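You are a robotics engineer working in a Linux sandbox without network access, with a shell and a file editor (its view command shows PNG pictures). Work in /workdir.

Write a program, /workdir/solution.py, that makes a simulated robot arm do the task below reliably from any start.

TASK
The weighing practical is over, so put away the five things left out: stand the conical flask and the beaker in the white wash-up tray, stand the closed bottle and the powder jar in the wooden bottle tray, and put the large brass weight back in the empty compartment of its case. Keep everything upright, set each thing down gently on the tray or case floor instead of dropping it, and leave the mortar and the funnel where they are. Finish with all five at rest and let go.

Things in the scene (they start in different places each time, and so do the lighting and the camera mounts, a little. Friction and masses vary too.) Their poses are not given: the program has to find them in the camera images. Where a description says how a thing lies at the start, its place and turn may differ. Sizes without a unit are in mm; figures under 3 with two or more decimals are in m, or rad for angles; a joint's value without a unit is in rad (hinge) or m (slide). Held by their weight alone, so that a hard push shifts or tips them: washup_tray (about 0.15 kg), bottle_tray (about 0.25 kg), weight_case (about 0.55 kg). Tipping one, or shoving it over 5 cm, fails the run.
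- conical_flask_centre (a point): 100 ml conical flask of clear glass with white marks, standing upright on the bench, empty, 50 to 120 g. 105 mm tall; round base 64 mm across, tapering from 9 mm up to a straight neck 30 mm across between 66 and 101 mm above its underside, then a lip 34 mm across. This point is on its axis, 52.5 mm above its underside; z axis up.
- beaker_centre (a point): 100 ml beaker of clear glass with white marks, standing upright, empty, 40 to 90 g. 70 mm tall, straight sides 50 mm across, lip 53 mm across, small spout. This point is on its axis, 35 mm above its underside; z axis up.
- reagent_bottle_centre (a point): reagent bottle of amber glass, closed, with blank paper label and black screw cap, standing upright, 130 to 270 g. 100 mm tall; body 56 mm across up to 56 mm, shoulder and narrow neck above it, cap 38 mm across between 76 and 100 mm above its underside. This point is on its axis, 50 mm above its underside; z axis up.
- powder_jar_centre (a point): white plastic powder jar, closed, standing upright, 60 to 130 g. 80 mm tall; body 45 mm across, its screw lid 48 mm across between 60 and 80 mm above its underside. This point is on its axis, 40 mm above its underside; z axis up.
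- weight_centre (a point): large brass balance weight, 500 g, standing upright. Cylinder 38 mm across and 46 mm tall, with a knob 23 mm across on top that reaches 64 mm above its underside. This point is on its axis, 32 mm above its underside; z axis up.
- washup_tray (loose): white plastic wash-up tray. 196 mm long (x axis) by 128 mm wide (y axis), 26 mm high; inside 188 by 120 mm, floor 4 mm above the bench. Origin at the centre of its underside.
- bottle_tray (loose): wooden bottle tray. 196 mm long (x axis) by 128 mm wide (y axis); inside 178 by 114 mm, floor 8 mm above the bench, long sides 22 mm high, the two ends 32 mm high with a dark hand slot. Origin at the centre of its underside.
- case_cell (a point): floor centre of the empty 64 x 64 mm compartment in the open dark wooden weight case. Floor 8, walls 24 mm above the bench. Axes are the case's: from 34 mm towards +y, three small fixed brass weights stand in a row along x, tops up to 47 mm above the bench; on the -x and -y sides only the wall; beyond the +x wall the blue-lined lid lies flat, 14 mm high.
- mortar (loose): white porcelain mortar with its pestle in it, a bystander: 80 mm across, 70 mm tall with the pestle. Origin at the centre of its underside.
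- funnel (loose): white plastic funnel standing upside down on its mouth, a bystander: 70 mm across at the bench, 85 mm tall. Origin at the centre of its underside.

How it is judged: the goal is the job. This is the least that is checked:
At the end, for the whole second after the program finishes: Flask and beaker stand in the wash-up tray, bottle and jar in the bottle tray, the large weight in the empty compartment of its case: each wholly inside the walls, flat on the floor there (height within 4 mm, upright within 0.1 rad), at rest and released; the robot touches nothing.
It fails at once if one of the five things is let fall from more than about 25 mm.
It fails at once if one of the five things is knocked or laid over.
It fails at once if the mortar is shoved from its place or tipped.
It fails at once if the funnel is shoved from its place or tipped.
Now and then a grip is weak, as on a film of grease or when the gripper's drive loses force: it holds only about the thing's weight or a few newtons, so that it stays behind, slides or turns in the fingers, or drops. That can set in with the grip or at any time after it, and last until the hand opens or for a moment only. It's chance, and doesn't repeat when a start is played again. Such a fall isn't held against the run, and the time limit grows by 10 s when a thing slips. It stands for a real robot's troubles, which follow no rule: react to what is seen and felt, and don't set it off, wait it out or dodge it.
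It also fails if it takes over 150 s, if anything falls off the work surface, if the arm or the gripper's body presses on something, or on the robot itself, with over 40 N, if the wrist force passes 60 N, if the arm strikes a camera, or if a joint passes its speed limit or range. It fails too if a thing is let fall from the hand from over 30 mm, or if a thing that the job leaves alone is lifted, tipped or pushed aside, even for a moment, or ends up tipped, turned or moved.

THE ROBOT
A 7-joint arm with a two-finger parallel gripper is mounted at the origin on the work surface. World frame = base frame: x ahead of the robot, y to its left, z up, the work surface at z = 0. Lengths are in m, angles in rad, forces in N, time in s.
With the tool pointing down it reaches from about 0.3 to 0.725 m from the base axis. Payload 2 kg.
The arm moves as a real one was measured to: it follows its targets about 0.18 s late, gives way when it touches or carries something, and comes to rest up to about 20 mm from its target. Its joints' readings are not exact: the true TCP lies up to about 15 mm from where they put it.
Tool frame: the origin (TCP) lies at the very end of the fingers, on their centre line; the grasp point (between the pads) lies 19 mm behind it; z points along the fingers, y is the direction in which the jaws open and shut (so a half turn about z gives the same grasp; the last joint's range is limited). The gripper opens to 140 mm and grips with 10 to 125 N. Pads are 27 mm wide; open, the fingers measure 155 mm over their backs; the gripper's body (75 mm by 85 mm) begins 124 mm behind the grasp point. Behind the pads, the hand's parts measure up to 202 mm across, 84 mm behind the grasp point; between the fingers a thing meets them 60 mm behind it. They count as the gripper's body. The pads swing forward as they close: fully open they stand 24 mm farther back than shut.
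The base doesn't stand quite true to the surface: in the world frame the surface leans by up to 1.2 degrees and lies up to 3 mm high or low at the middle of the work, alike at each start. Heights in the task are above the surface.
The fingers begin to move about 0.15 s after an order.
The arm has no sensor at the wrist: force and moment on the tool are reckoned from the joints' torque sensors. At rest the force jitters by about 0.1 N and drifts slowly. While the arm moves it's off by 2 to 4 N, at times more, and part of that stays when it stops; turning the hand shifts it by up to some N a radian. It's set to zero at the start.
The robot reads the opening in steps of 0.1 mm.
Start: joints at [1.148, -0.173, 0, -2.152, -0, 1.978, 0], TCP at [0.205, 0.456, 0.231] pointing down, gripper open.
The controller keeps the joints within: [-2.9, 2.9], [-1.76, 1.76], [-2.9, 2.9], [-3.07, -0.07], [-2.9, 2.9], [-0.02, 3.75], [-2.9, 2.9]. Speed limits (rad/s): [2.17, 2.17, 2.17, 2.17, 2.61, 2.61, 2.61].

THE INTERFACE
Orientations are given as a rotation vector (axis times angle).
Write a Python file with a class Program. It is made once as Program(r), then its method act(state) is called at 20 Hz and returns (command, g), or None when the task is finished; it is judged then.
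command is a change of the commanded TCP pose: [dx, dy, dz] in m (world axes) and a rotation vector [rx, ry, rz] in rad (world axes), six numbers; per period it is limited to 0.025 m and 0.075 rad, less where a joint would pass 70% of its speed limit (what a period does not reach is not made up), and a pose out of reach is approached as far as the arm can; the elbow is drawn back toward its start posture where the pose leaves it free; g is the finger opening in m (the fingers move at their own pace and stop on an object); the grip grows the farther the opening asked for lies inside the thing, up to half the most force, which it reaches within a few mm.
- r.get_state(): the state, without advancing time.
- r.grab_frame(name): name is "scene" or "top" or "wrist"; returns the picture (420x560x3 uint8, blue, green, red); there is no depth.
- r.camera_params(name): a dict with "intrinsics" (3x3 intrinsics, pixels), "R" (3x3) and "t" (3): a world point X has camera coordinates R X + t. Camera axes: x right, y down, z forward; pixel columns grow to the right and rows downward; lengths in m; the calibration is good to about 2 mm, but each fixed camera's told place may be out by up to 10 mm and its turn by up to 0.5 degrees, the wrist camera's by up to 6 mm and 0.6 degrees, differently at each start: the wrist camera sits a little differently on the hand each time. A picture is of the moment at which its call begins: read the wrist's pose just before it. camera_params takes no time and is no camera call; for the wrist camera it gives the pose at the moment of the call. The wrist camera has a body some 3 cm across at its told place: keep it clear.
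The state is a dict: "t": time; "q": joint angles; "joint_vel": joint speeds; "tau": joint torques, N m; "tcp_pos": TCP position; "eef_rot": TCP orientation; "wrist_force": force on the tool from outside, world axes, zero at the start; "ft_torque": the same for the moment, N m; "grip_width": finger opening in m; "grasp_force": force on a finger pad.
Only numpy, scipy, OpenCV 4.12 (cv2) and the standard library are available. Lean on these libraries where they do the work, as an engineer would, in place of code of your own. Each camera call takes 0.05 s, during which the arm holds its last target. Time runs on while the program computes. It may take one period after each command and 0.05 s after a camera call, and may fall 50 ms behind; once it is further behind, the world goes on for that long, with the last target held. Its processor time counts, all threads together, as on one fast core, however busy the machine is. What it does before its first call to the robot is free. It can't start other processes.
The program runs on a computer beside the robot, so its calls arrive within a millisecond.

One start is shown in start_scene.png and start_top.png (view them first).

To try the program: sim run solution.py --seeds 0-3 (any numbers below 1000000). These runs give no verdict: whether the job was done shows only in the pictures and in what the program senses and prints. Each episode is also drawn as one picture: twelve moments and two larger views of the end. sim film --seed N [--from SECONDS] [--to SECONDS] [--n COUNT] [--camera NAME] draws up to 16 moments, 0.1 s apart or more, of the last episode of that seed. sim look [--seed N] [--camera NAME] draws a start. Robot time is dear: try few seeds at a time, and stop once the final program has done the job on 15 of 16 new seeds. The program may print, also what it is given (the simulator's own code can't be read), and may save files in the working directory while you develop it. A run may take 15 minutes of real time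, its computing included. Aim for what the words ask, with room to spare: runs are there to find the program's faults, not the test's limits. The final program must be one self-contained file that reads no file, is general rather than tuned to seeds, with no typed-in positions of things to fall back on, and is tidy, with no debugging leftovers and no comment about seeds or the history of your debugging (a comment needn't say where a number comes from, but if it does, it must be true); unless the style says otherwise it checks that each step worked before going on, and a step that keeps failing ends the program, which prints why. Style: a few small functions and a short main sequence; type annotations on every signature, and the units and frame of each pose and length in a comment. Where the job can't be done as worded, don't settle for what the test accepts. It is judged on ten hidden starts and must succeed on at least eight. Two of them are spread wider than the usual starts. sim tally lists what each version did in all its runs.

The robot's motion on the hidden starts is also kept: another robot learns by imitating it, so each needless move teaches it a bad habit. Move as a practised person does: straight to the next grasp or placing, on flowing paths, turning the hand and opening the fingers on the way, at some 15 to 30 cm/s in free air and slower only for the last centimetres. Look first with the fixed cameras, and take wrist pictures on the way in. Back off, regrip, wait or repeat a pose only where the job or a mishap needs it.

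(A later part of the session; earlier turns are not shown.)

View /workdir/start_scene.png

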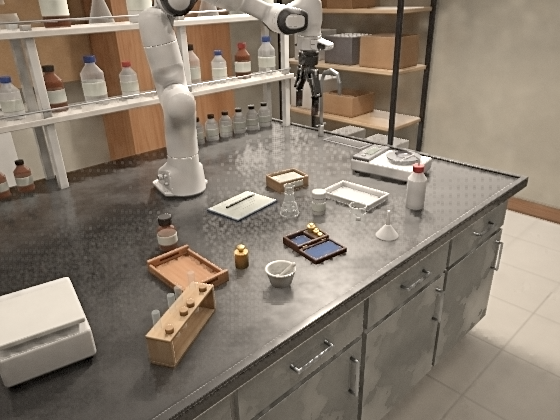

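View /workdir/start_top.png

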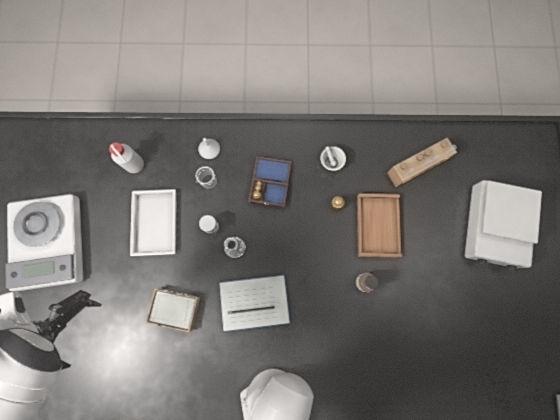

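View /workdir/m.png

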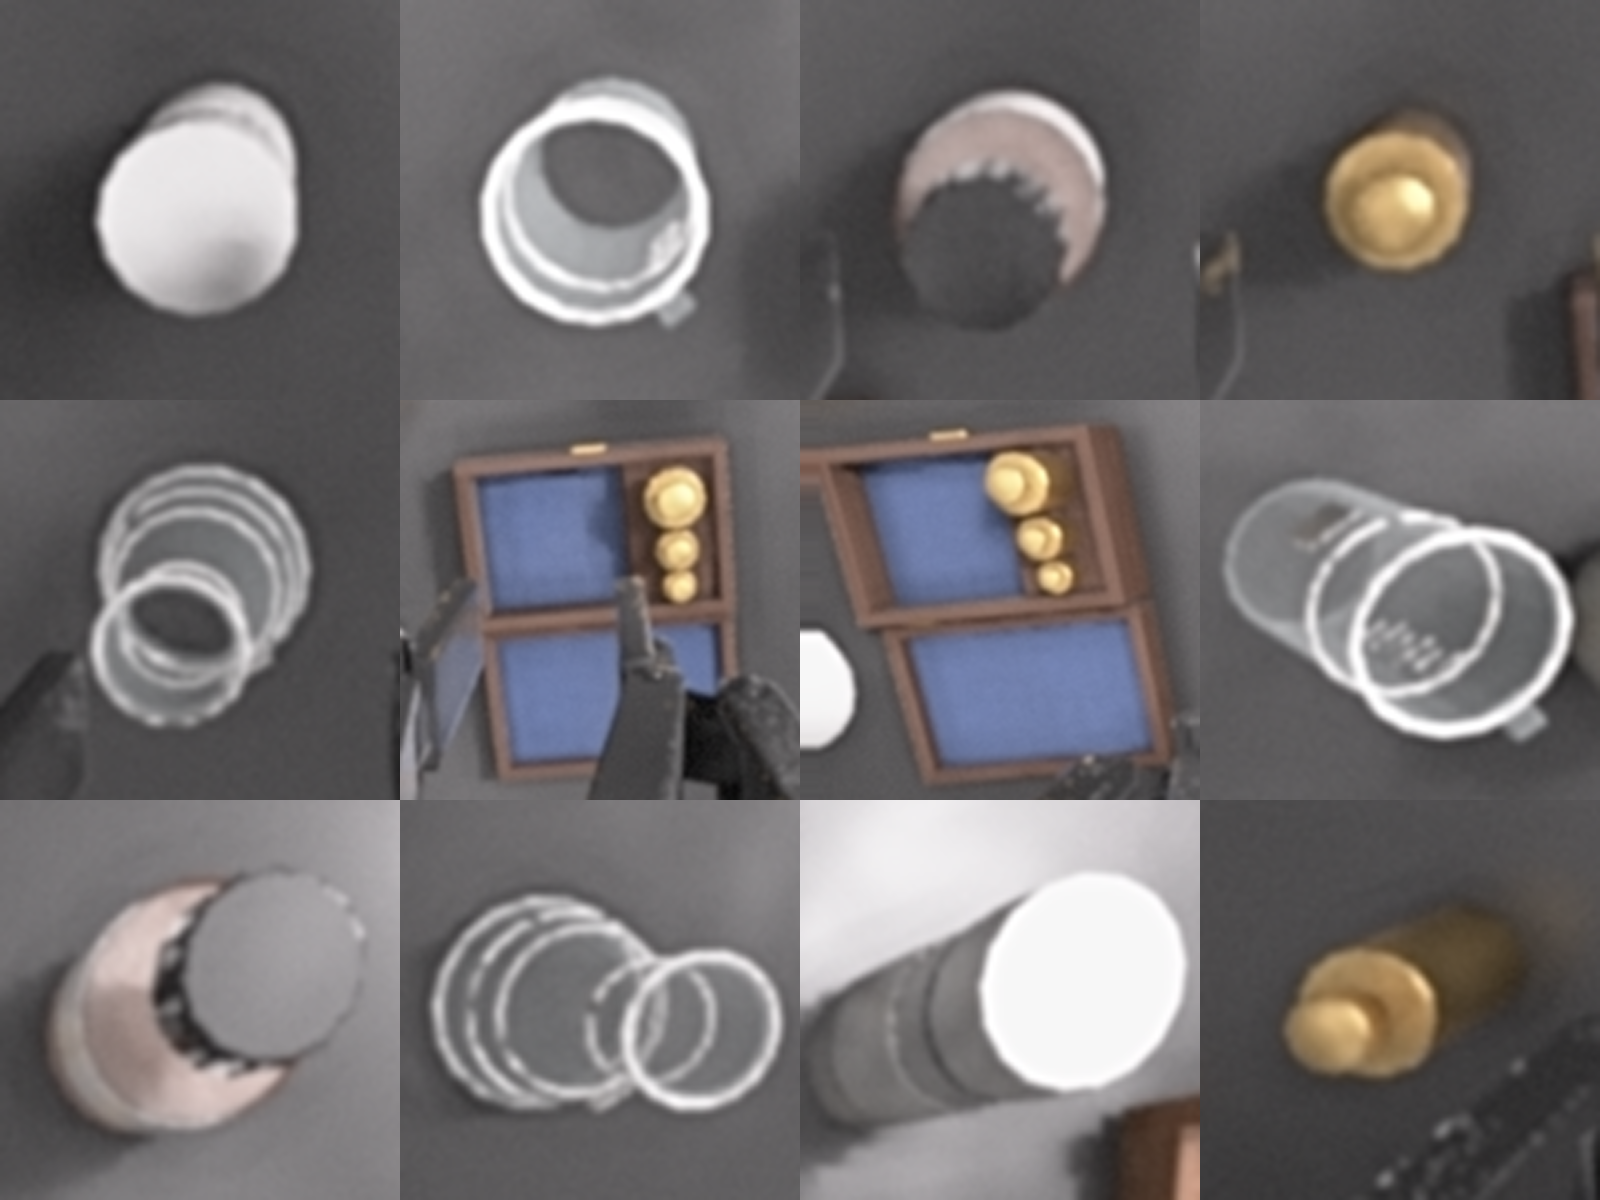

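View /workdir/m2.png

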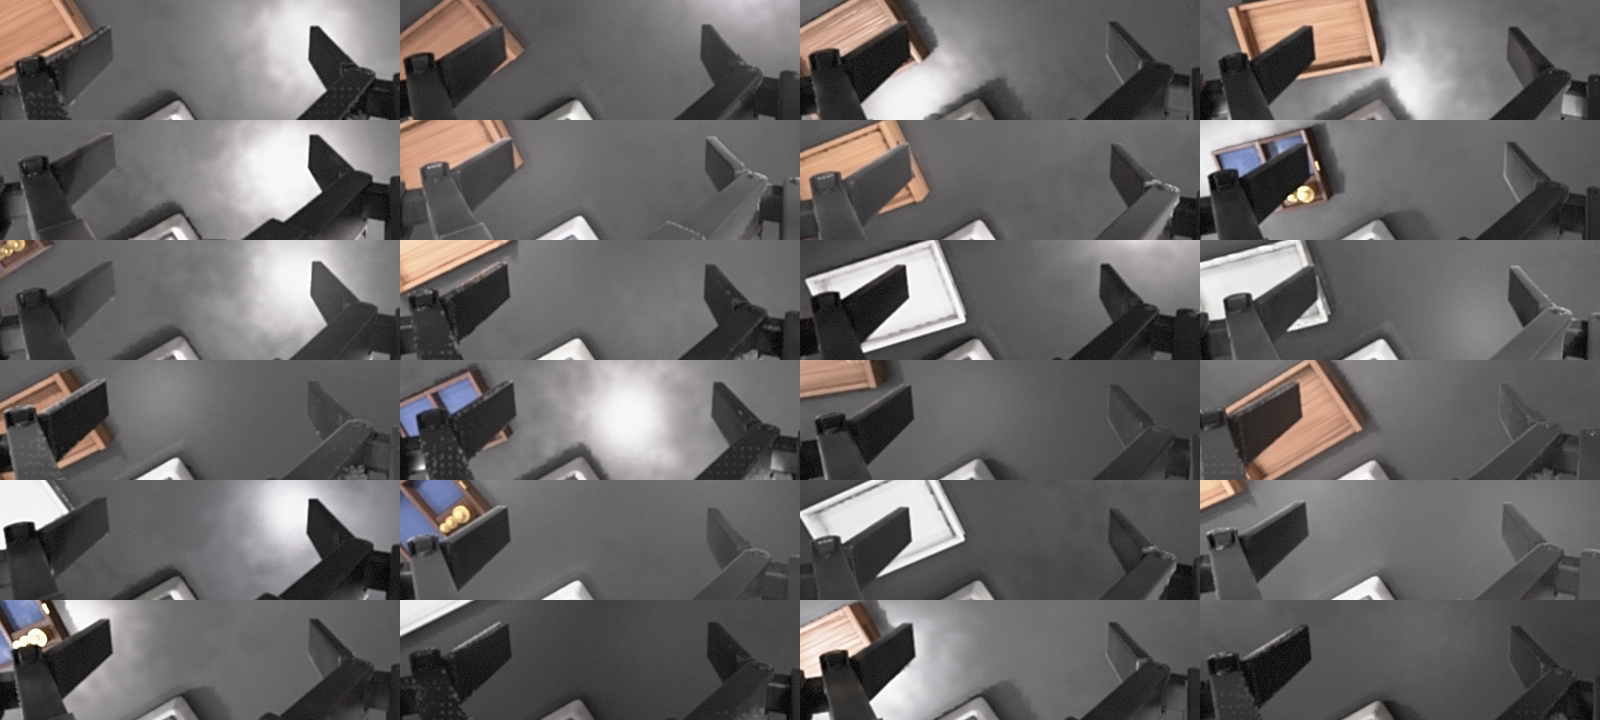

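```bash
cd /workdir; python3 - <<'E'
import pickle,cv2,numpy as np
from scipy.optimize import least_squares
from scipy.spatial.transform import Rotation as Ro
log,fr=pickle.load(open('data/p2.pkl','rb'))
R=[f for f in fr if f[0]=='rest']
def rect(f,c,z,s=.00033,n=750):
    p=f[2];K=p['intrinsics']
    A=np.array([[0,-s,c[0]+s*n/2],[-s,0,c[1]+s*n/2],[0,0,z]]);H=K@(p['R']@A+np.outer(p['t'],[0,0,1]))
    im=cv2.warpPerspective(f[3],H,(n,n),flags=cv2.INTER_CUBIC|cv2.WARP_INVERSE_MAP)
    for k in range(0,n,30): cv2.line(im,(k,0),(k,8),(0,255,0));cv2.line(im,(0,k),(8,k),(0,255,0))
    return im
cv2.imwrite('m.png',np.hstack([rect(R[4],(.68,-.11),.024,1/3000),rect(R[2],(.68,-.11),.024,1/3000)]))
# lag fit
t=np.array([l[0]['t'] for l in log]);x=np.array([l[0]['tcp_pos'] for l in log]);c=np.array([l[1] for l in log])
def sim(p):
    d,a,b=p;T=np.arange(0,t[-1]+.01,.005);u=c[np.clip(np.searchsorted(t,T-d,side='right')-1,0,None)]
    y=x[0].copy();w=y.copy();o=[]
    for k in range(len(T)):
        o.append(y.copy());w+=(u[k]-w)*(1-np.exp(-.005/a));y+=(w-y)*(1-np.exp(-.005/b))
    return np.array(o)[np.round(t/.005).astype(int)]
for d in (0,.02,.05,.08):
    r=least_squares(lambda p:(sim([d,*p])-x).ravel(),[.12,.04],bounds=(1e-3,1));print(d,r.x,np.std(r.fun))
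E
```

View /workdir/m.png

```text
0 [0.12220641 0.12221332] 0.004495282463099427
0.02 [0.11246147 0.11245184] 0.004298345366971205
0.05 [0.09747544 0.0974762 ] 0.004039356753575368
0.08 [0.08288417 0.08289142] 0.0038641199417121064
```

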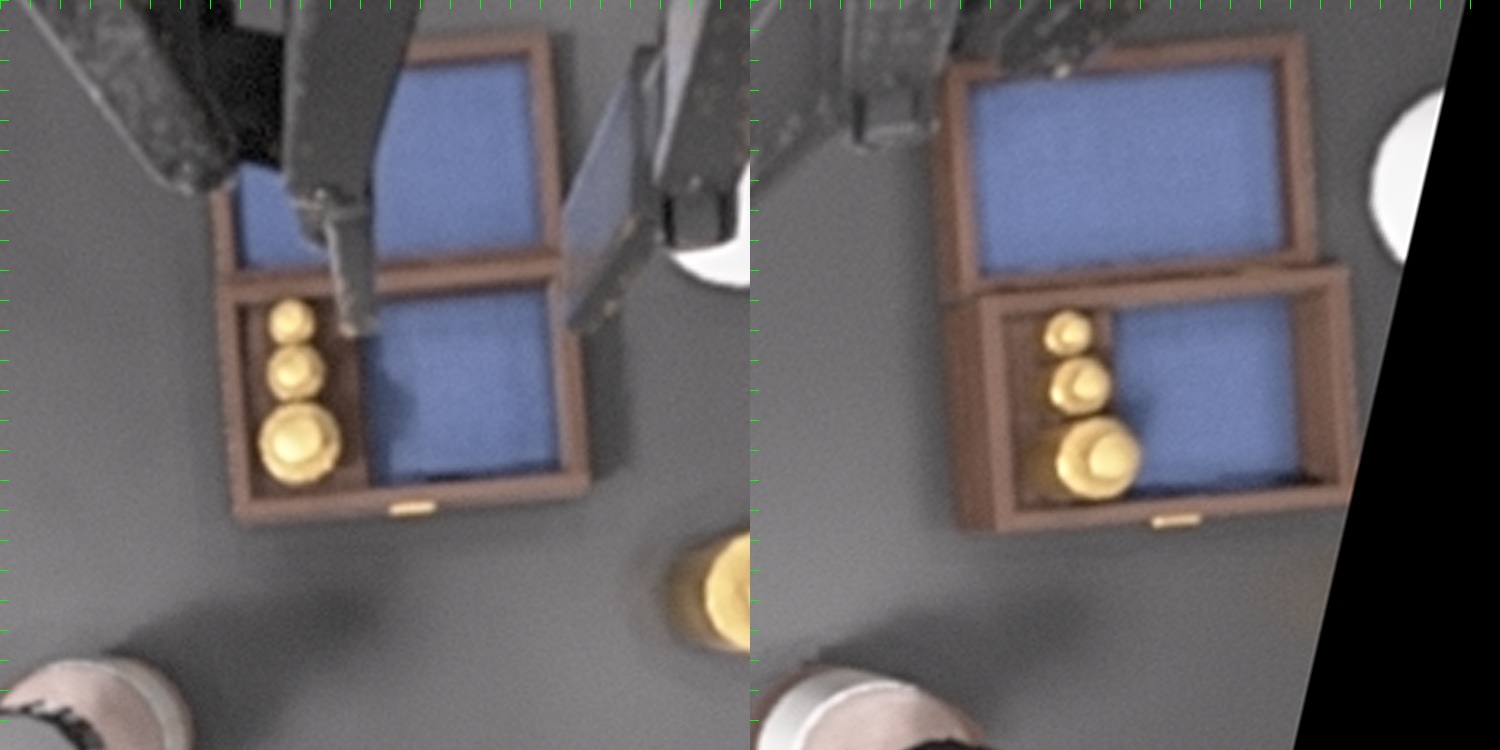

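```bash
cd /workdir; cat > part1.py <<'E'
"""Put the five things of a weighing practical away in their trays and case.

Units: m, rad, s and N, except in the shape tables, which are in mm.
A pose is [x, y, z, yaw]: of a thing's underside centre, or of the TCP pointing down. Frames:
  map   the world as the top camera sees it; the layout is kept and paths are planned in it
  arm   the world as the joint readings give it; the wrist camera measures in it
  tool  origin at the TCP, z along the fingers, y along the jaws' travel
"""
from collections.abc import Callable, Generator
from dataclasses import dataclass, field
from itertools import permutations, product
from typing import Any

import cv2
import numpy as np
from scipy.spatial.transform import Rotation

Array = np.ndarray
MM = 1e-3
cv2.setNumThreads(1)


# ---------------------------------------------------------------- shapes (mm, own frame)

@dataclass(frozen=True)
class Round:
    """An upright solid of revolution."""
    parts: tuple                # stacked cones (lower radius, lower z, upper radius, upper z)
    rings: tuple = ()           # glass only: bright circles (radius, z)
    patches: tuple = ()         # circles of known colour (colour, radius, z)
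    grip_width: float = 0.0     # diameter between the pads
    grip_height: float = 0.0    # fingertips above the underside

    @property
    def radius(self) -> float:  # m
        return max(max(p[0], p[2]) for p in self.parts) * MM

    @property
    def height(self) -> float:  # m
        return self.parts[-1][3] * MM


@dataclass(frozen=True)
class Box:
    """An open container."""
    walls: tuple                # rectangles (x0, x1, y0, y1, top z, foot z, +1 outer / -1 inner face)
    patches: tuple              # rectangles of known colour (colour, x0, x1, y0, y1)
    floor: float                # above the bench
    posts: tuple = ()           # what stands in it for good (x, y, radius, top z)


ROUNDS = {
    "flask": Round(((32, 0, 32, 9), (32, 9, 15, 66), (15, 66, 17, 105)),
                   rings=((16, 104), (16, 104), (31, 9), (28, 22), (24, 36)), grip_width=34, grip_height=70),
    "beaker": Round(((25, 0, 26.5, 70),), rings=((25.5, 69), (25.5, 69), (25, 48)), grip_width=53, grip_height=36),
    "bottle": Round(((28, 0, 28, 56), (19, 76, 19, 100)), patches=(("amber", 24, 60),), grip_width=38, grip_height=73),
    "jar": Round(((22.5, 0, 22.5, 60), (24, 60, 24, 80)), patches=(("white", 18, 80), ("white", 7, 80)),
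                 grip_width=48, grip_height=45),
    "weight": Round(((19, 0, 19, 46), (11.5, 56, 11.5, 61)), patches=(("brass", 15, 46), ("brass", 5, 64)),
                    grip_width=38, grip_height=25),
    "mortar": Round(((26, 0, 40, 42), (8, 42, 8, 70)), patches=(("white", 36, 42),)),
    "funnel": Round(((35, 0, 5, 45), (4, 45, 4, 85)), patches=(("white", 28, 10), ("white", 14, 30))),
}
BOXES = {
    "washup_tray": Box(((-98, 98, -64, 64, 26, 0, 1), (-94, 94, -60, 60, 26, 4, -1)),
                       (("white", -98, 98, -64, 64),), floor=4),
    "bottle_tray": Box(((-98, 98, -64, 64, 22, 0, 1), (-89, 89, -57, 57, 22, 8, -1)),
                       (("wood", -98, 98, -64, 64),), floor=8),
    "case": Box(((-38, 38, -38, 78, 24, 0, 1), (-32, 32, -32, 72, 24, 8, -1),
                 (40, 116, -38, 78, 14, 0, 1), (46, 110, -32, 72, 14, 5, -1)),
                (("blue", -32, 32, -32, 32), ("blue", 46, 110, -32, 72)), floor=8,
                posts=((-17, 52, 18, 47), (6, 52, 18, 47), (22, 52, 18, 47))),
}


@dataclass
class Edges:
    """Points along the edges of a shape that one camera sees (m)."""
    points: Array       # n x 3
    tangents: Array     # n x 3
    bright: Array       # n, True on a thin bright line, False on a step of colour


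def turn(yaw: float) -> Array:
    c, s = np.cos(yaw), np.sin(yaw)
    return np.array([[c, -s, 0], [s, c, 0], [0, 0, 1.0]])


def placed(points: Array, pose: Array) -> Array:
    """Points of a thing's own frame in the frame of its pose."""
    return points @ turn(pose[3]).T + pose[:3]


def circle(radius: float, z: float, count: int) -> Array:
    angle = np.arange(count) * 2 * np.pi / count
    return np.column_stack([radius * np.cos(angle), radius * np.sin(angle), np.full(count, z)])


def line(a: tuple, b: tuple, spacing: float) -> tuple[Array, Array]:
    """Evenly spread points between a and b, and the direction at each."""
    step = np.subtract(b, a, dtype=float)
    count = max(1, round(np.linalg.norm(step) / spacing))
    return a + np.outer((np.arange(count) + 0.5) / count, step), np.tile(step / np.linalg.norm(step), (count, 1))


def ring(radius: float, z: float) -> tuple[Array, Array]:
    points = circle(radius, z, max(8, round(radius * 1.3)))
    return points, points[:, [1, 0, 2]] * [-1, 1, 0] / radius


def round_edges(shape: Round, eye: Array) -> Edges:
    """Rims and flanks seen from eye (mm, own frame)."""
    pieces = [ring(*circ) for circ in shape.rings]
    bright_count = sum(len(p) for p, _ in pieces)
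    for r0, z0, r1, z1 in shape.parts:
        if not shape.rings:
            pieces += [ring(r0, z0), ring(r1, z1)]
        cosine = (r0 + (r1 - r0) / (z1 - z0) * (eye[2] - z0)) / max(np.hypot(*eye[:2]), 1.0)
        if abs(cosine) < 0.9:
            for angle in np.arctan2(eye[1], eye[0]) + np.arccos(cosine) * np.array([-1, 1]):
                c, s = np.cos(angle), np.sin(angle)
                pieces.append(line((r0 * c, r0 * s, z0), (r1 * c, r1 * s, z1), 12))
    points, tangents = map(np.vstack, zip(*pieces))
    seen = np.ones(len(points), bool)
    for r0, z0, r1, z1 in () if shape.rings else shape.parts:
        for share in (0.0, 0.1, 0.5, 1.0):
            radius, z = r0 + share * (r1 - r0), z0 + share * (z1 - z0)
            along = (z - points[:, 2:]) / (eye[2] - points[:, 2:])
            crossing = points[:, :2] + along * (eye[:2] - points[:, :2])
            seen &= (along[:, 0] < 0) | (np.hypot(*crossing.T) > radius - 0.3)
    return Edges(points[seen] * MM, tangents[seen], (np.arange(len(points)) < bright_count)[seen])


def box_edges(shape: Box, eye: Array) -> Edges:
    """Wall tops, and the feet of the faces turned toward eye (mm, own frame)."""
    pieces = []
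    for x0, x1, y0, y1, top, foot, side in shape.walls:
        for a, b, normal in (((x0, y0), (x1, y0), (0, -1)), ((x0, y1), (x1, y1), (0, 1)),
                             ((x0, y0), (x0, y1), (-1, 0)), ((x1, y0), (x1, y1), (1, 0))):
            facing = side * np.dot(eye[:2] - a, normal) > 0
            pieces += [line((*a, z), (*b, z), 9) for z in ((top, foot) if facing else (top,))]
    points, tangents = map(np.vstack, zip(*pieces))
    return Edges(points * MM, tangents, np.zeros(len(points), bool))


def edges_of(name: str, pose: Array, eye: Array) -> Edges:
    """Visible edges in the thing's own frame; pose and eye share a frame."""
    local_eye = (eye - pose[:3]) @ turn(pose[3]) / MM
    return round_edges(ROUNDS[name], local_eye) if name in ROUNDS else box_edges(BOXES[name], local_eye)


# ---------------------------------------------------------------- pictures

@dataclass
class View:
    """A picture with its camera: a point X has camera coordinates R X + t."""
    image: Array
    K: Array
    R: Array
    t: Array
    hidden: Array = field(default_factory=lambda: np.zeros((420, 560), np.uint8))

    @property
    def eye(self) -> Array:
        return -self.R.T @ self.t

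    def project(self, points: Array) -> Array:
        """Pixel (column, row) of each point."""
        rays = (points @ self.R.T + self.t) @ self.K.T
        return rays[..., :2] / np.maximum(rays[..., 2:], 0.01)

    def at_height(self, pixel: Array, z: float) -> Array:
        """The point at height z that shows at this pixel."""
        ray = self.R.T @ np.linalg.solve(self.K, [*pixel, 1.0])
        return self.eye + ray * (z - self.eye[2]) / ray[2]

    def trace(self, edges: Edges, pose: Array) -> tuple[Array, Array]:
        """Pixels and unit normals of a posed thing's edges."""
        pixels = self.project(placed(edges.points, pose))
        along = self.project(placed(edges.points + MM * edges.tangents, pose)) - pixels
        return pixels, along[:, ::-1] * [1, -1] / (np.linalg.norm(along, axis=1, keepdims=True) + 1e-9)

    def shows(self, pixels: Array) -> Array:
        """Which pixels lie inside the picture and clear of the hand."""
        return sample(1 - self.hidden, pixels[None])[0] > 0


def sample(image: Array, pixels: Array) -> Array:
    return cv2.remap(image, pixels.astype(np.float32), None, cv2.INTER_LINEAR)


def channels(image: Array) -> Array:
    """Brightness and two colour differences, lightly smoothed."""
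    mix = np.array([[0.33, 0.33, 0.33], [-0.8, 0.0, 0.8], [-0.5, 1.0, -0.5]], np.float32)
    return cv2.GaussianBlur(cv2.transform(image.astype(np.float32), mix), (0, 0), 0.7)


def edge_fields(image: Array) -> tuple[Array, Array]:
    """For colour steps and for bright lines: strength (0 to 1) times exp(2i * angle of the normal)."""
    planes = channels(image)
    gx, gy = (cv2.Sobel(planes, cv2.CV_32F, *order, scale=1 / 8) for order in ((1, 0), (0, 1)))
    step = np.einsum("ijk->ij", (gx + 1j * gy) ** 2)
    size = np.sqrt(np.abs(step)) + 1e-6
    xx, yy, xy = (cv2.Sobel(planes[..., 0], cv2.CV_32F, *order, scale=1 / 4) for order in ((2, 0), (0, 2), (1, 1)))
    bend = yy - xx - 2j * xy
    crest = np.clip(np.minimum(np.abs(bend), -(xx + yy)), 0, None)
    return step / size / (size + 6), bend / (np.abs(bend) + 1e-6) * crest / (crest + 8)


def colour_maps(image: Array) -> dict[str, Array]:
    """How well each pixel fits each named colour, 0 to 1."""
    b, g, r = cv2.split(cv2.GaussianBlur(image.astype(np.float32), (0, 0), 0.7))
    grey = (b + g + r) / 3 + 1
    fits = {"white": np.minimum((grey - 105) / 40, (0.2 - abs(r - b) / grey) / 0.08),
            "brass": ((g - b) / grey - 0.27) / 0.12,
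            "wood": ((r - g) / grey - 0.12) / 0.1,
            "amber": np.minimum(((r - g) / grey - 0.03) / 0.06, (0.2 - (g - b) / grey) / 0.08),
            "blue": ((b - r) / grey - 0.12) / 0.15}
    return {name: np.clip(fit, 0, 1) for name, fit in fits.items()}


def shifted_mean(image: Array, pixels: Array, factors: Array, reach: int) -> Array:
    """Mean of factors * image[pixels + shift], for every shift up to reach pixels."""
    size = 2 * reach + 1
    corners = np.rint(pixels).astype(int) - reach
    inside = ((corners >= 0) & (corners + size <= image.shape[::-1])).all(axis=1)
    windows = np.lib.stride_tricks.sliding_window_view(image, (size, size))
    return np.tensordot(factors[inside].astype(image.dtype), windows[corners[inside, 1], corners[inside, 0]], 1).real / len(pixels)


class Matcher:
    """Scores a thing's shape against one picture at many places at once."""
    BORDER = 60  # pixels of padding

    def __init__(self, view: View) -> None:
        self.view = view
        clear = 1 - view.hidden
        self.steps, self.lines = (np.pad(f * clear, self.BORDER) for f in edge_fields(view.image))
        self.colours = {name: np.pad(c * clear, self.BORDER) for name, c in colour_maps(view.image).items()}

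    def scores(self, name: str, pose: Array, reach: int) -> Array:
        """Match (up to about 1) for every shift of the posed thing by up to reach pixels."""
        edges = edges_of(name, pose, self.view.eye)
        pixels, normals = self.view.trace(edges, pose)
        factors = (normals[:, 0] - 1j * normals[:, 1]) ** 2
        total = shifted_mean(self.steps, pixels + self.BORDER, factors * ~edges.bright, reach)
        if edges.bright.any():
            total += shifted_mean(self.lines, pixels + self.BORDER, factors * edges.bright, reach)
        patches = ROUNDS[name].patches if name in ROUNDS else ()
        for colour, radius, z in patches:
            spots = self.view.project(placed(circle(radius, z, 12) * MM, pose)) + self.BORDER
            total += 0.5 / len(patches) * (shifted_mean(self.colours[colour], spots, np.ones(12), reach) - 0.8)
        return total

    def search(self, name: str, pose: Array, radius: float) -> tuple[float, Array]:
        """Best match, and its pose, within about radius of a pose."""
        middle = pose[:3] + [0, 0, ROUNDS[name].height * 0.7 if name in ROUNDS else 0.02]
        reach = int(min(radius * self.view.K[0, 0] / np.linalg.norm(middle - self.view.eye) + 1, self.BORDER - 10))
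        _, best, _, spot = cv2.minMaxLoc(self.scores(name, pose, reach))
        found = self.view.at_height(self.view.project(middle) + spot - reach, middle[2])
        return best, pose + [*(found - middle), 0]


def edge_offsets(planes: Array, pixels: Array, normals: Array, bright: Array, reach: float) -> tuple[Array, Array]:
    """Distance along each normal to the likeliest edge (pixels), and that edge's strength (0 to 1)."""
    steps = np.arange(-reach - 1.5, reach + 1.6, 0.25)
    profile = sample(planes, pixels[:, None] + steps[:, None] * normals[:, None])
    slope = np.linalg.norm(profile[:, 8:-4] - profile[:, 4:-8], axis=2)
    crest = profile[:, 6:-6, 0] - np.maximum(profile[:, :-12, 0], profile[:, 12:, 0])
    response = np.where(bright[:, None], crest, slope)
    peaks = (response[:, 1:-1] >= response[:, :-2]) & (response[:, 1:-1] > response[:, 2:])
    strength = peaks * np.clip(response[:, 1:-1] - 2, 0, None)
    strength = strength / (strength + 10)
    best = np.argmax(strength * np.exp(-0.5 * (steps[7:-7] / reach) ** 2), axis=1)
    return steps[7:-7][best], strength[np.arange(len(best)), best]


def fit_edges(view: View, edges: Edges, start: Array, prior: Array, cov: Array) -> tuple[Array, Array, float]:
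    """Iterated Kalman update of a pose from one picture: pose, covariance, share of visible edges found."""
    planes, pose, prior_info = channels(view.image), start.copy(), np.linalg.inv(cov)
    for reach in (4.0, 3.0, 2.0, 2.0, 1.5, 1.5):
        pixels, normals = view.trace(edges, pose)
        shown = view.shows(pixels)
        offsets, strength = edge_offsets(planes, pixels, normals, edges.bright, reach)
        jacobian = np.column_stack([((view.project(placed(edges.points, pose + d)) - pixels) * normals).sum(1) / 1e-4
                                    for d in np.eye(4) * 1e-4])
        weights = shown * strength / (1 + (2 * offsets / reach) ** 2) / 1.5 ** 2
        info = prior_info + jacobian.T @ (weights[:, None] * jacobian)
        pose += np.linalg.solve(info, jacobian.T @ (weights * offsets) + prior_info @ (prior - pose))
    found = shown & (strength > 0.2) & (abs(offsets) <= 1.0)
    return pose, np.linalg.inv(info), found.sum() / max(shown.sum(), 0.4 * len(shown))


# ---------------------------------------------------------------- survey with the top camera

PLAN_CELL = 0.005                   # m per cell of the plan view
PLAN_CORNER = np.array([0.2, -0.75])  # map x, y of its first cell
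PLAN_SHAPE = (140, 300)             # cells along x and y
REACHABLE = (0.3, 0.82)             # distances from the base axis at which things are looked for


def plan_view(view: View, image: Array, z: float) -> Array:
    """An image resampled onto the map's grid at height z; rows run along x."""
    cells = np.moveaxis(np.indices(PLAN_SHAPE), 0, -1) * PLAN_CELL + PLAN_CORNER
    return sample(image, view.project(np.dstack([cells, np.full(PLAN_SHAPE, z)])))


def find_box(matcher: Matcher, name: str) -> tuple[float, Array]:
    """A container's match and map pose: found by its colour patches, then fitted by its edges."""
    view, patches = matcher.view, BOXES[name].patches
    plan = plan_view(view, colour_maps(view.image)[patches[0][0]], 0.015)
    cells = (np.moveaxis(np.indices((61, 61)), 0, -1) - 30) * PLAN_CELL / MM
    best, pose = -np.inf, np.zeros(4)
    for yaw in np.radians(np.arange(-90, 270 if name == "case" else 90, 5)):
        x, y = np.moveaxis(cells @ turn(yaw)[:2, :2], -1, 0)
        outside = np.min([np.maximum.reduce([x0 - x, x - x1, y0 - y, y - y1]) for _, x0, x1, y0, y1 in patches], axis=0)
        inner, border = outside < 0, (outside > 3) & (outside < 18)
        kernel = inner / inner.sum() - 0.8 * border / border.sum()
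        _, score, _, spot = cv2.minMaxLoc(cv2.filter2D(plan, -1, kernel, borderType=cv2.BORDER_CONSTANT))
        if score > best:
            best, pose = score, np.array([*(PLAN_CORNER + PLAN_CELL * np.array(spot[::-1])), 0, yaw])
    cov = np.diag([0.01, 0.01, 1e-4, 0.1]) ** 2
    return best, fit_edges(view, edges_of(name, pose, view.eye), pose, pose, cov)[0]


def box_distance(name: str, pose: Array, xy: Array) -> Array:
    """How far points lie outside a container's footprint (negative inside)."""
    x, y = np.moveaxis((xy - pose[:2]) @ turn(pose[3])[:2, :2] / MM, -1, 0)
    return MM * np.min([np.maximum.reduce([x0 - x, x - x1, y0 - y, y - y1])
                        for x0, x1, y0, y1, *_ in BOXES[name].walls], axis=0)


def candidates(matcher: Matcher, name: str) -> list[tuple[float, Array]]:
    """The best match of a round thing in each tile of the reachable bench, best first."""
    tiles = [np.array([x, y, 0, 0]) for x in np.arange(0.3, 0.85, 0.07) for y in np.arange(-0.56, 0.6, 0.07)]
    found = [matcher.search(name, tile, 0.036) for tile in tiles if REACHABLE[0] < np.hypot(*tile[:2]) < REACHABLE[1]]
    return sorted(found, key=lambda match: -match[0])
E
cat > t1.py <<'E'
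from part1 import *
import pickle,time
def V(d,n):
    p=d[n+'_p'];return View(d[n],p['intrinsics'],p['R'],p['t'])
ims=[]
for i in range(24):
    d=pickle.load(open('data/start%d.pkl'%i,'rb'));v=V(d,'top');t0=time.time();m=Matcher(v);ms=Matcher(V(d,'scene'))
    im=cv2.resize(v.image,None,fx=2,fy=2,interpolation=cv2.INTER_CUBIC);L={};s=''
    for n in BOXES: sc,L[n]=find_box(m,n); s+=' %.2f(%.2f %.2f %.2f)'%(sc,*L[n][[0,1,3]])
    print(i,s,'%.2f'%(time.time()-t0));s=''
    for n in ROUNDS:
        c=[k for k in candidates(m,n) if all(box_distance(b,L[b],k[1][:2])>.01 for b in BOXES)]
        c2=[k for k in c if np.linalg.norm(k[1]-c[0][1])>.03]
        L[n]=c[0][1];s+=' %s %.2f/%.2f[%.2f/%.2f]'%(n[:3],c[0][0],c2[0][0],ms.search(n,c[0][1],.025)[0],ms.search(n,c2[0][1],.025)[0])
    print('   ',s,'%.2f'%(time.time()-t0))
    for n,p in L.items():
        u=v.trace(edges_of(n,p,v.eye),p)[0]*2+.5
        for a in np.rint(u).astype(int): im[a[1],a[0]]=(0,255,0)
        cv2.putText(im,n[:3],tuple(u.max(0).astype(int)),0,.45,(0,255,255))
    ims.append(im[200:640,150:950])
for k in range(3): cv2.imwrite('m%d.png'%k,np.vstack([np.hstack(ims[i:i+2]) for i in range(k*8,k*8+8,2)]))
E
OMP_NUM_THREADS=1 python3 t1.py
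```

View /workdir/m0.png

```text
0  0.84(0.28 0.06 -1.46) 0.86(0.52 0.38 0.02) 0.78(0.67 -0.13 0.10) 0.37
     fla 0.51/0.37[0.40/0.07] bea 0.65/0.45[0.24/0.23] bot 0.42/0.38[-0.08/0.49] jar 0.90/0.53[0.59/0.27] wei 0.20/0.08[0.23/-0.20] mor 0.80/0.32[0.59/0.31] fun 0.80/0.51[0.50/0.09] 0.87
1  0.90(0.26 0.07 -1.46) 0.77(0.48 0.46 0.17) 0.87(0.49 -0.30 0.16) 0.35
     fla 0.40/0.34[0.10/0.10] bea 0.70/0.45[0.15/0.19] bot 0.47/0.45[0.02/0.51] jar 0.88/0.49[0.55/0.19] wei 0.19/0.14[0.29/-0.25] mor 0.76/0.30[0.58/0.41] fun 0.71/0.58[0.46/0.12] 0.86
2  0.87(0.26 0.05 -1.60) 0.86(0.48 0.43 0.10) 0.80(0.49 -0.48 0.22) 0.34
     fla 0.56/0.34[0.23/0.13] bea 0.65/0.40[0.60/0.19] bot 0.33/0.29[-0.05/0.30] jar 0.95/0.48[0.65/0.23] wei 0.18/0.15[0.12/-0.22] mor 0.79/0.33[0.64/0.24] fun 0.75/0.55[0.70/-0.04] 0.85
3  0.79(0.46 -0.42 0.19) 0.82(0.39 0.45 -0.17) 0.85(0.62 0.00 0.18) 0.34
     fla 0.36/0.32[0.25/0.11] bea 0.61/0.44[0.50/0.43] bot 0.47/0.42[-0.01/0.29] jar 0.82/0.52[0.71/0.34] wei 0.33/0.06[0.30/-0.25] mor 0.81/0.42[0.73/0.35] fun 0.75/0.56[0.63/-0.02] 0.85
4  0.88(0.27 0.06 -1.53) 0.88(0.69 -0.11 -0.25) 0.86(0.56 0.22 -0.04) 0.36
     fla 0.49/0.34[0.24/0.10] bea 0.68/0.51[0.47/0.35] bot 0.36/0.36[0.48/-0.04] jar 0.88/0.52[0.61/0.18] wei 0.24/0.16[0.36/-0.24] mor 0.79/0.36[0.63/0.32] fun 0.76/0.55[0.52/0.04] 0.88
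5  0.87(0.27 0.06 -1.46) 0.84(0.47 0.41 0.01) 0.78(0.57 -0.07 -0.11) 0.36
     fla 0.40/0.31[0.25/0.12] bea 0.51/0.45[0.40/0.40] bot 0.43/0.30[0.41/0.10] jar 0.95/0.44[0.56/-0.02] wei 0.17/0.14[0.22/-0.21] mor 0.77/0.32[0.64/0.35] fun 0.75/0.40[0.59/-0.13] 0.86
6  0.88(0.27 0.05 -1.46) 0.85(0.48 0.45 -0.02) 0.83(0.44 -0.39 0.20) 0.35
     fla 0.53/0.32[0.21/0.12] bea 0.57/0.43[0.44/0.35] bot 0.44/0.41[0.27/0.03] jar 0.90/0.45[0.59/0.16] wei 0.21/0.11[-0.08/-0.00] mor 0.81/0.31[0.62/0.17] fun 0.70/0.44[0.58/-0.12] 0.86
7  0.88(0.27 0.06 -1.55) 0.93(0.40 -0.38 0.01) 0.80(0.40 0.44 -0.15) 0.34
     fla 0.55/0.33[0.42/0.12] bea 0.63/0.39[0.56/0.35] bot 0.31/0.30[0.36/-0.08] jar 0.88/0.50[0.66/0.33] wei 0.14/0.05[0.13/-0.14] mor 0.78/0.48[0.65/0.28] fun 0.71/0.53[0.69/0.08] 0.85
8  0.84(0.27 0.06 -1.55) 0.82(0.72 0.03 -0.21) 0.76(0.51 0.31 0.12) 0.34
     fla 0.48/0.39[0.16/0.09] bea 0.72/0.56[0.49/0.46] bot 0.53/0.39[0.40/0.17] jar 0.86/0.51[0.48/0.37] wei 0.21/0.18[0.31/-0.22] mor 0.77/0.37[0.64/0.35] fun 0.72/0.52[0.49/0.07] 0.85
9  0.88(0.27 0.06 -1.56) 0.84(0.46 0.35 -0.00) 0.82(0.43 -0.45 -0.19) 0.35
     fla 0.53/0.30[0.23/0.13] bea 0.64/0.44[0.54/0.22] bot 0.51/0.35[0.31/0.06] jar 0.85/0.55[0.69/0.25] wei 0.22/0.22[-0.25/0.05] mor 0.80/0.33[0.67/0.20] fun 0.72/0.61[0.65/0.32] 0.85
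10  0.88(0.27 0.06 -1.53) 0.87(0.41 -0.28 0.09) 0.86(0.66 0.07 0.06) 0.35
     fla 0.40/0.35[0.25/0.11] bea 0.67/0.37[0.40/0.25] bot 0.54/0.40[0.52/0.02] jar 0.87/0.48[0.72/0.38] wei 0.24/0.14[0.09/-0.24] mor 0.81/0.37[0.65/0.41] fun 0.72/0.59[0.59/0.12] 0.84
11  0.88(0.26 0.06 -1.45) 0.90(0.36 -0.42 -0.01) 0.84(0.51 -0.07 -0.02) 0.34
     fla 0.51/0.34[0.35/0.13] bea 0.70/0.43[0.48/0.14] bot 0.45/0.44[0.35/0.16] jar 0.88/0.59[0.65/0.13] wei 0.26/0.11[0.15/-0.16] mor 0.79/0.36[0.69/0.31] fun 0.75/0.61[0.72/0.05] 0.84
12  0.88(0.27 0.06 -1.57) 0.80(0.52 0.48 0.05) 0.87(0.68 0.02 0.13) 0.34
     fla 0.35/0.33[0.31/0.12] bea 0.63/0.44[0.58/0.19] bot 0.34/0.34[-0.01/0.27] jar 0.84/0.49[0.44/-0.06] wei 0.17/0.05[0.22/-0.15] mor 0.75/0.31[0.77/0.22] fun 0.73/0.57[0.70/0.16] 0.83
13  0.81(0.27 0.06 -1.59) 0.86(0.45 -0.28 -0.19) 0.73(0.46 0.44 0.02) 0.35
     fla 0.56/0.35[0.26/0.11] bea 0.65/0.46[0.54/0.20] bot 0.53/0.32[-0.14/0.01] jar 0.93/0.47[0.61/0.32] wei 0.32/0.13[0.15/-0.18] mor 0.78/0.32[0.64/0.38] fun 0.75/0.61[0.69/0.39] 0.85
14  0.88(0.27 0.06 -1.46) 0.83(0.48 0.34 -0.25) 0.82(0.53 -0.01 0.08) 0.35
     fla 0.35/0.35[0.14/0.36] bea 0.66/0.36[0.61/0.10] bot 0.51/0.40[0.13/0.09] jar 0.83/0.49[0.55/0.31] wei 0.26/0.05[-0.09/-0.14] mor 0.78/0.49[0.64/0.21] fun 0.72/0.62[0.74/0.17] 0.85
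15  0.88(0.27 0.06 -1.55) 0.75(0.42 0.49 0.17) 0.73(0.42 -0.34 -0.11) 0.34
     fla 0.40/0.34[0.15/0.12] bea 0.71/0.37[0.34/0.09] bot 0.45/0.38[0.12/-0.04] jar 0.87/0.52[0.67/0.35] wei 0.21/0.11[0.26/-0.10] mor 0.77/0.33[0.76/-0.15] fun 0.73/0.58[0.70/0.22] 0.85
16  0.89(0.26 0.07 -1.45) 0.83(0.45 -0.33 0.18) 0.81(0.59 -0.01 -0.11) 0.34
     fla 0.49/0.40[0.39/0.09] bea 0.71/0.55[0.54/0.21] bot 0.49/0.39[-0.08/0.23] jar 0.91/0.52[0.57/0.40] wei 0.21/0.16[0.37/-0.16] mor 0.80/0.30[0.60/0.39] fun 0.78/0.59[0.57/0.10] 0.84
17  0.90(0.27 0.05 -1.46) 0.84(0.64 0.08 0.10) 0.78(0.45 0.36 0.24) 0.34
     fla 0.51/0.45[0.37/0.15] bea 0.73/0.50[0.45/0.50] bot 0.48/0.35[0.33/-0.03] jar 0.92/0.48[0.56/0.32] wei 0.22/0.14[0.22/-0.07] mor 0.81/0.34[0.75/0.20] fun 0.72/0.46[0.74/0.14] 0.83
18  0.88(0.27 0.07 -1.58) 0.90(0.53 -0.28 0.19) 0.87(0.60 0.07 0.07) 0.36
     fla 0.41/0.29[0.37/0.12] bea 0.68/0.47[0.39/0.33] bot 0.50/0.45[0.38/0.08] jar 0.95/0.48[0.46/-0.19] wei 0.30/0.08[0.31/-0.17] mor 0.78/0.39[0.66/0.36] fun 0.74/0.49[0.53/-0.00] 0.84
19  0.85(0.65 0.01 -0.01) 0.83(0.56 0.34 0.01) 0.84(0.48 -0.45 -0.00) 0.33
     fla 0.50/0.35[0.16/0.11] bea 0.62/0.44[0.54/0.21] bot 0.48/0.38[0.02/-0.05] jar 0.90/0.51[0.75/0.25] wei 0.26/0.20[0.19/-0.17] mor 0.77/0.35[0.65/0.33] fun 0.78/0.58[0.69/0.19] 0.82
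20  0.84(0.47 -0.42 -0.01) 0.87(0.71 -0.11 -0.16) 0.80(0.49 0.37 -0.01) 0.33
     fla 0.41/0.33[0.30/0.13] bea 0.66/0.35[0.62/0.45] bot 0.40/0.38[0.00/-0.05] jar 0.90/0.44[0.53/0.22] wei 0.21/0.05[0.32/-0.15] mor 0.77/0.44[0.71/0.26] fun 0.54/0.41[0.70/0.12] 0.82
21  0.88(0.27 0.05 -1.47) 0.85(0.45 -0.37 -0.21) 0.85(0.69 -0.01 0.09) 0.33
     fla 0.50/0.35[0.21/0.13] bea 0.70/0.47[0.61/0.33] bot 0.48/0.39[-0.10/0.30] jar 0.93/0.52[0.58/0.38] wei 0.21/0.12[0.28/-0.09] mor 0.83/0.32[0.71/0.41] fun 0.75/0.58[0.73/0.04] 0.81
22  0.89(0.27 0.06 -1.48) 0.88(0.53 0.44 0.02) 0.80(0.43 -0.46 0.09) 0.34
     fla 0.44/0.32[0.13/0.25] bea 0.73/0.43[0.52/0.45] bot 0.45/0.33[0.15/-0.08] jar 0.92/0.45[0.70/0.25] wei 0.17/0.16[0.04/-0.13] mor 0.73/0.34[0.65/0.18] fun 0.76/0.55[0.65/0.08] 0.82
23  0.88(0.26 0.05 -1.58) 0.89(0.38 -0.45 0.12) 0.79(0.67 -0.13 0.15) 0.34
     fla 0.50/0.36[0.23/0.11] bea 0.63/0.40[0.61/0.21] bot 0.44/0.34[0.02/-0.11] jar 0.85/0.48[0.67/0.23] wei 0.25/0.07[0.06/-0.21] mor 0.81/0.31[0.74/0.31] fun 0.78/0.56[0.70/0.19] 0.82
```

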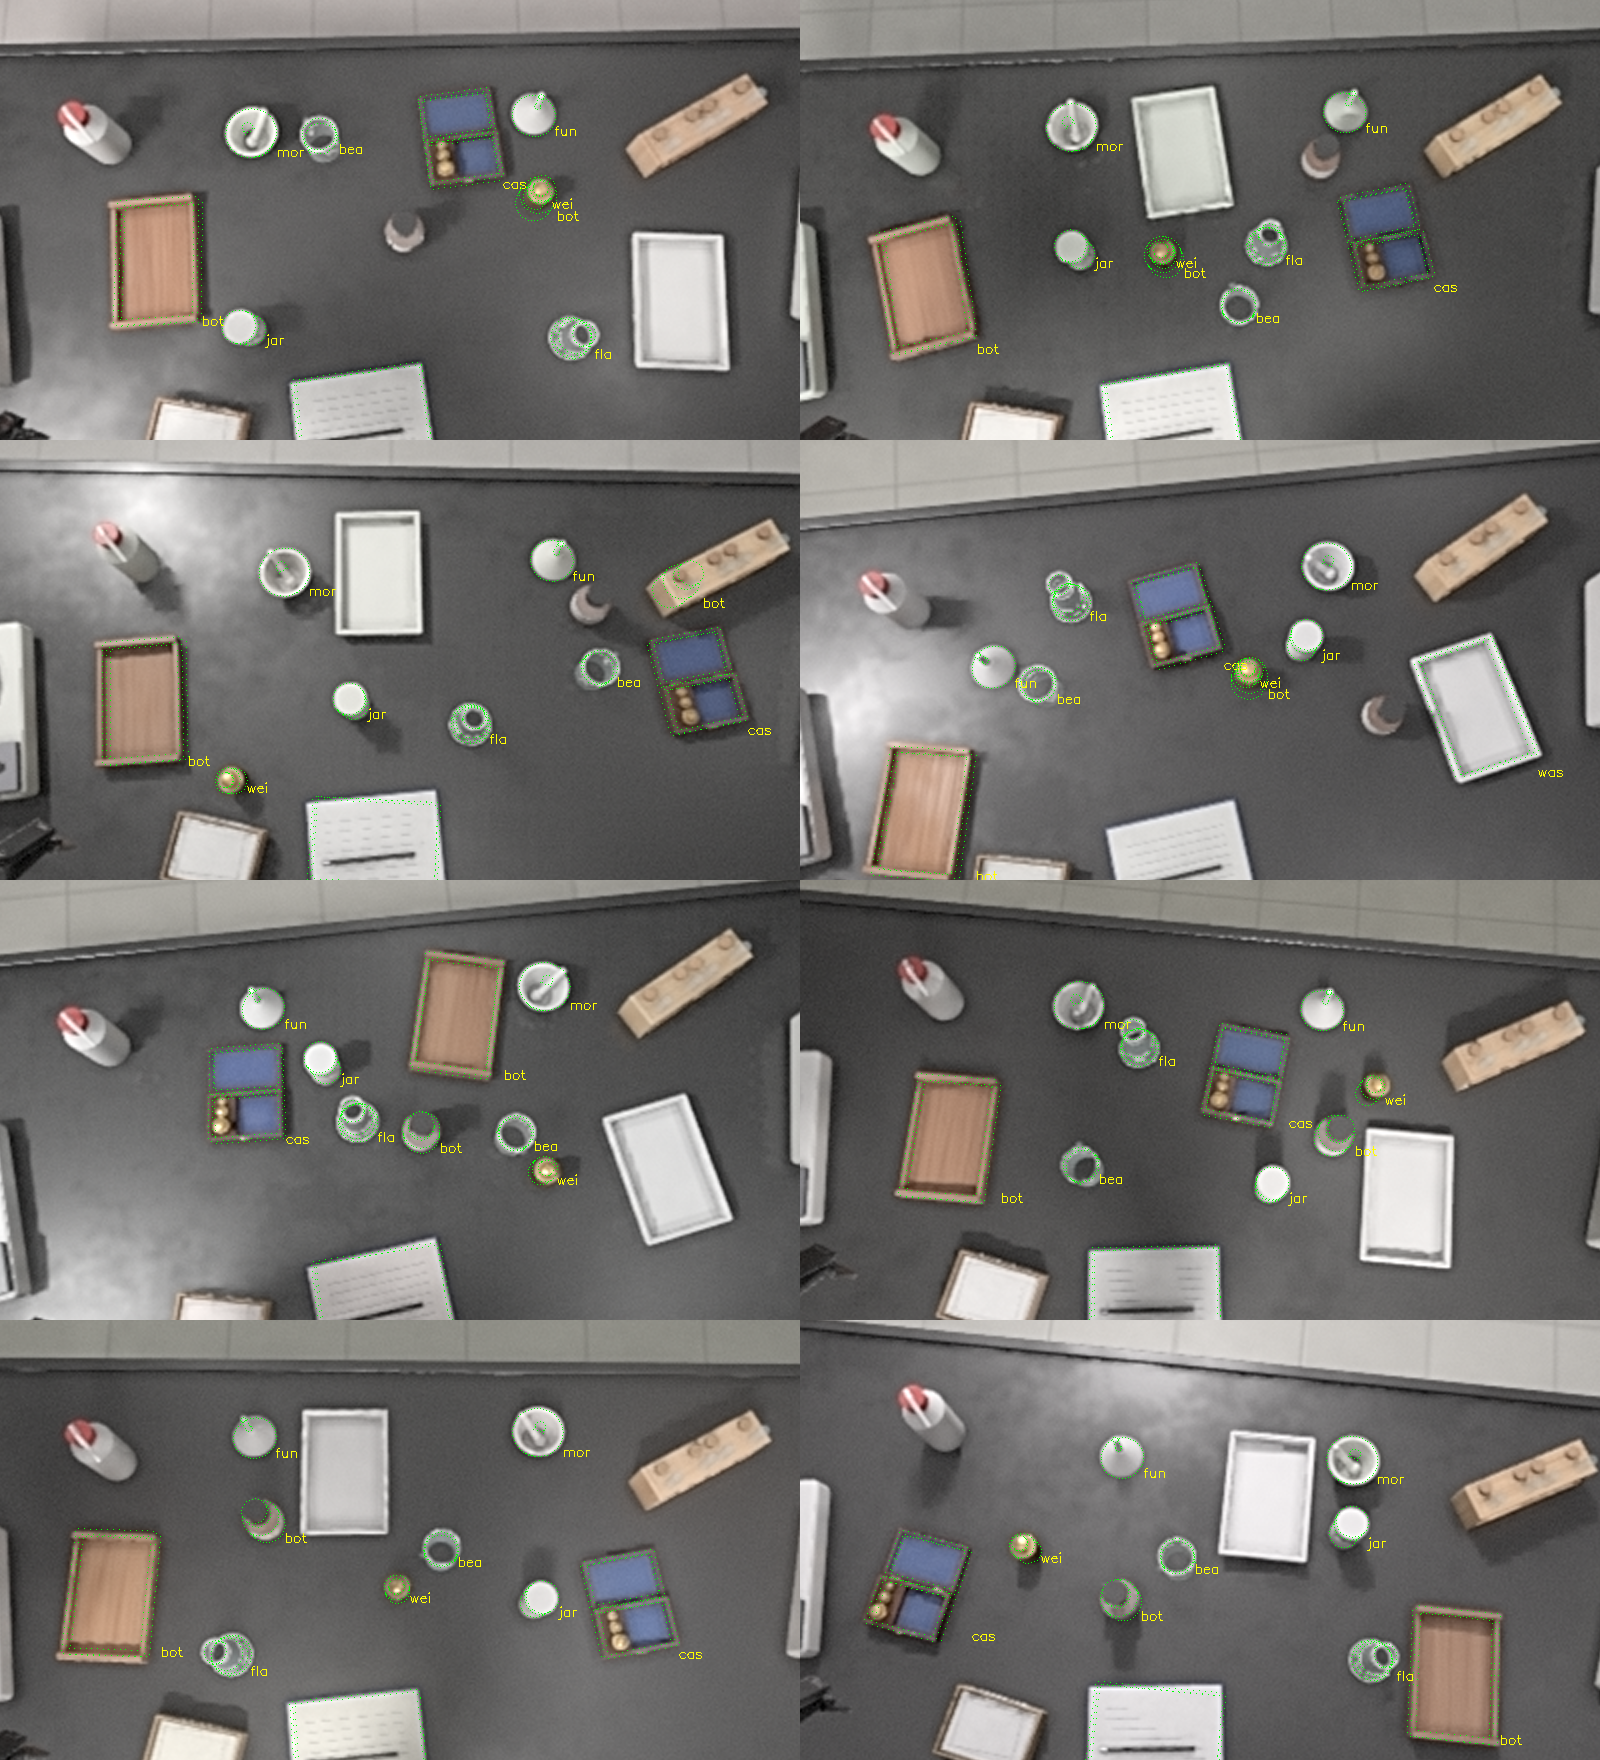

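```bash
cd /workdir; cat > t2.py <<'E'
from part1 import *
import pickle,time
np.set_printoptions(precision=2,suppress=True,linewidth=200)
def V(d,n):
    p=d[n+'_p'];return View(d[n],p['intrinsics'],p['R'],p['t'])
def st(v,P):
    c=sample(cv2.GaussianBlur(v.image.astype(np.float32),(0,0),.7),v.project(P)[None])[0];g=c.mean(1)
    return np.median(np.c_[g,(c[:,2]-c[:,1])/g,(c[:,1]-c[:,0])/g],0)
B=[(277,126),(895,89),(1489,91),(366,417),(845,405),(1462,407),(206,650),(795,689),(1434,703),(215,889),(809,966),(1459,905)]
W=[(345,106),(816,136),(1310,180),(299,396),(908,425),(1483,382),(273,684),(747,663),(1459,692),(233,947),(781,946),(1385,970)]
for i in range(12):
    d=pickle.load(open('data/start%d.pkl'%i,'rb'));v=V(d,'top')
    f=lambda u:(u[0]%560,u[1]%270+90)
    b=v.at_height(f(B[i]),.056);w=v.at_height(f(W[i]),.046)
    m=Matcher(v);t=find_box(m,'bottle_tray')[1]
    print(i,st(v,circle(.022,0,12)+b),st(v,circle(.013,0,12)+w),st(v,circle(.03,0,12)+t[:3]),'rack',st(v,circle(.01,.07,12)+[.66,-.47,0]),'bench',st(v,circle(.05,0,12)+[.2,-.3,0]))
log,fr=pickle.load(open('data/p2.pkl','rb'))
for n,p0 in (('flask',(.381,-.257)),('beaker',(.698,.115))):
    acc=0;vs=[View(f[3],f[2]['intrinsics'],f[2]['R'],f[2]['t']) for f in fr]
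    for v in vs:
        p=np.array([*p0,0,0]);u=v.project(p[:3]+[0,0,.08])
        if not(40<u[0]<520 and 30<u[1]<240):continue
        sc,q=Matcher(v).search(n,p,.03)
        q,c,s=fit_edges(v,edges_of(n,q,v.eye),q,q,np.diag([.01,.01,.01,.01])**2);print(n,u,sc,q*1e3,np.sqrt(np.diag(c))*1e3,s)
        g=v.image.mean(2).astype(np.float32);g=g-cv2.GaussianBlur(g,(0,0),2)
        acc=acc+np.array([[sample(g,v.project(placed(circle(r*MM,z*MM,40),q))[None]).mean() for r in np.arange(10,40,.25)] for z in np.arange(115,-5,-1)])
    cv2.imwrite(n+'.png',cv2.resize(np.clip(acc/acc.max()*255,0,255),None,fx=5,fy=5))
    from scipy.ndimage import maximum_filter
    for a,b in np.argwhere((acc==maximum_filter(acc,7))&(acc>.15*acc.max())):print('  z',115-a,'r',10+b/4,round(acc[a,b]/acc.max(),2))
E
python3 t2.py
```

```text
0 [145.51   0.06   0.02] [160.8    0.16   0.24] [158.75   0.28   0.16] rack [72.94  0.18  0.13] bench [84.16  0.01  0.01]
1 [126.44   0.08   0.04] [119.87   0.2    0.23] [150.76   0.27   0.16] rack [96.61  0.12  0.14] bench [66.66  0.01  0.01]
2 [143.35   0.05   0.03] [149.42   0.16   0.24] [149.47   0.22   0.14] rack [73.96  0.14  0.15] bench [74.7   0.01  0.  ]
3 [121.37   0.09   0.04] [155.92   0.18   0.23] [168.48   0.22   0.13] rack [52.7   0.11  0.08] bench [97.4   0.01 -0.  ]
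4 [152.41   0.07   0.02] [155.85   0.15   0.25] [144.18   0.24   0.16] rack [110.21   0.12   0.14] bench [103.45   0.     0.  ]
5 [155.47   0.07   0.03] [162.49   0.17   0.24] [142.68   0.27   0.16] rack [181.95   0.15   0.14] bench [105.67   0.01   0.01]
6 [135.73   0.08   0.06] [123.55   0.14   0.22] [152.89   0.25   0.18] rack [112.12   0.13   0.12] bench [110.79   0.01   0.  ]
7 [127.54   0.06   0.01] [169.17   0.15   0.22] [140.91   0.24   0.14] rack [78.86  0.17  0.15] bench [79.83  0.01 -0.01]
8 [139.42   0.08   0.04] [140.33   0.16   0.25] [153.46   0.25   0.17] rack [67.05  0.07  0.06] bench [83.15  0.02  0.01]
9 [135.97   0.09   0.04] [137.27   0.16   0.25] [133.19   0.26   0.16] rack [143.01   0.14   0.13] bench [129.38   0.01   0.01]
10 [100.24   0.1    0.04] [116.34   0.18   0.23] [124.39   0.26   0.15] rack [101.82   0.14   0.13] bench [60.32  0.02  0.01]
11 [151.22   0.07   0.05] [157.07   0.16   0.25] [162.24   0.27   0.18] rack [200.01   0.16   0.15] bench [116.68   0.01   0.01]
flask [235.54  97.44] 0.43739569187164307 [ 384.55 -267.87    8.33    0.01] [ 0.5  0.6  2.7 10. ] 0.5859872611464968
flask [252.2  216.79] 0.41229408979415894 [ 385.15 -271.47    4.3    -0.02] [ 0.67  0.52  2.83 10.  ] 0.6815286624203821
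flask [318.04 199.68] 0.47942033410072327 [ 384.6  -270.74    7.93   -0.  ] [ 0.69  0.37  2.92 10.  ] 0.6878980891719745
flask [430.82 165.87] 0.43394848704338074 [ 385.1  -272.75    8.66   -0.01] [ 0.34  1.05  2.3  10.  ] 0.6826347305389222
  z 103 r 16.75 1.0
  z 83 r 22.0 0.16
  z 78 r 15.0 0.58
  z 47 r 10.25 0.17
  z 35 r 23.25 0.62
  z 21 r 27.5 0.45
  z 1 r 31.25 0.62
beaker [259.13 218.25] 0.47676485776901245 [702.84 109.96  16.34   0.01] [ 0.92  0.41  2.55 10.  ] 0.7272727272727273
  z 111 r 10.5 0.29
  z 104 r 13.0 0.22
  z 95 r 16.75 0.29
  z 85 r 20.5 0.33
  z 82 r 27.75 0.21
  z 80 r 22.5 0.33
  z 71 r 26.0 1.0
  z 67 r 19.0 0.24
  z 53 r 30.75 0.16
  z 47 r 25.0 0.63
  z 44 r 34.25 0.15
  z 40 r 36.0 0.15
  z 33 r 22.75 0.22
  z 19 r 20.5 0.23
  z 8 r 23.0 0.35
[ WARN:0@3.187] global loadsave.cpp:1063 imwrite_ Unsupported depth image for selected encoder is fallbacked to CV_8U.
```

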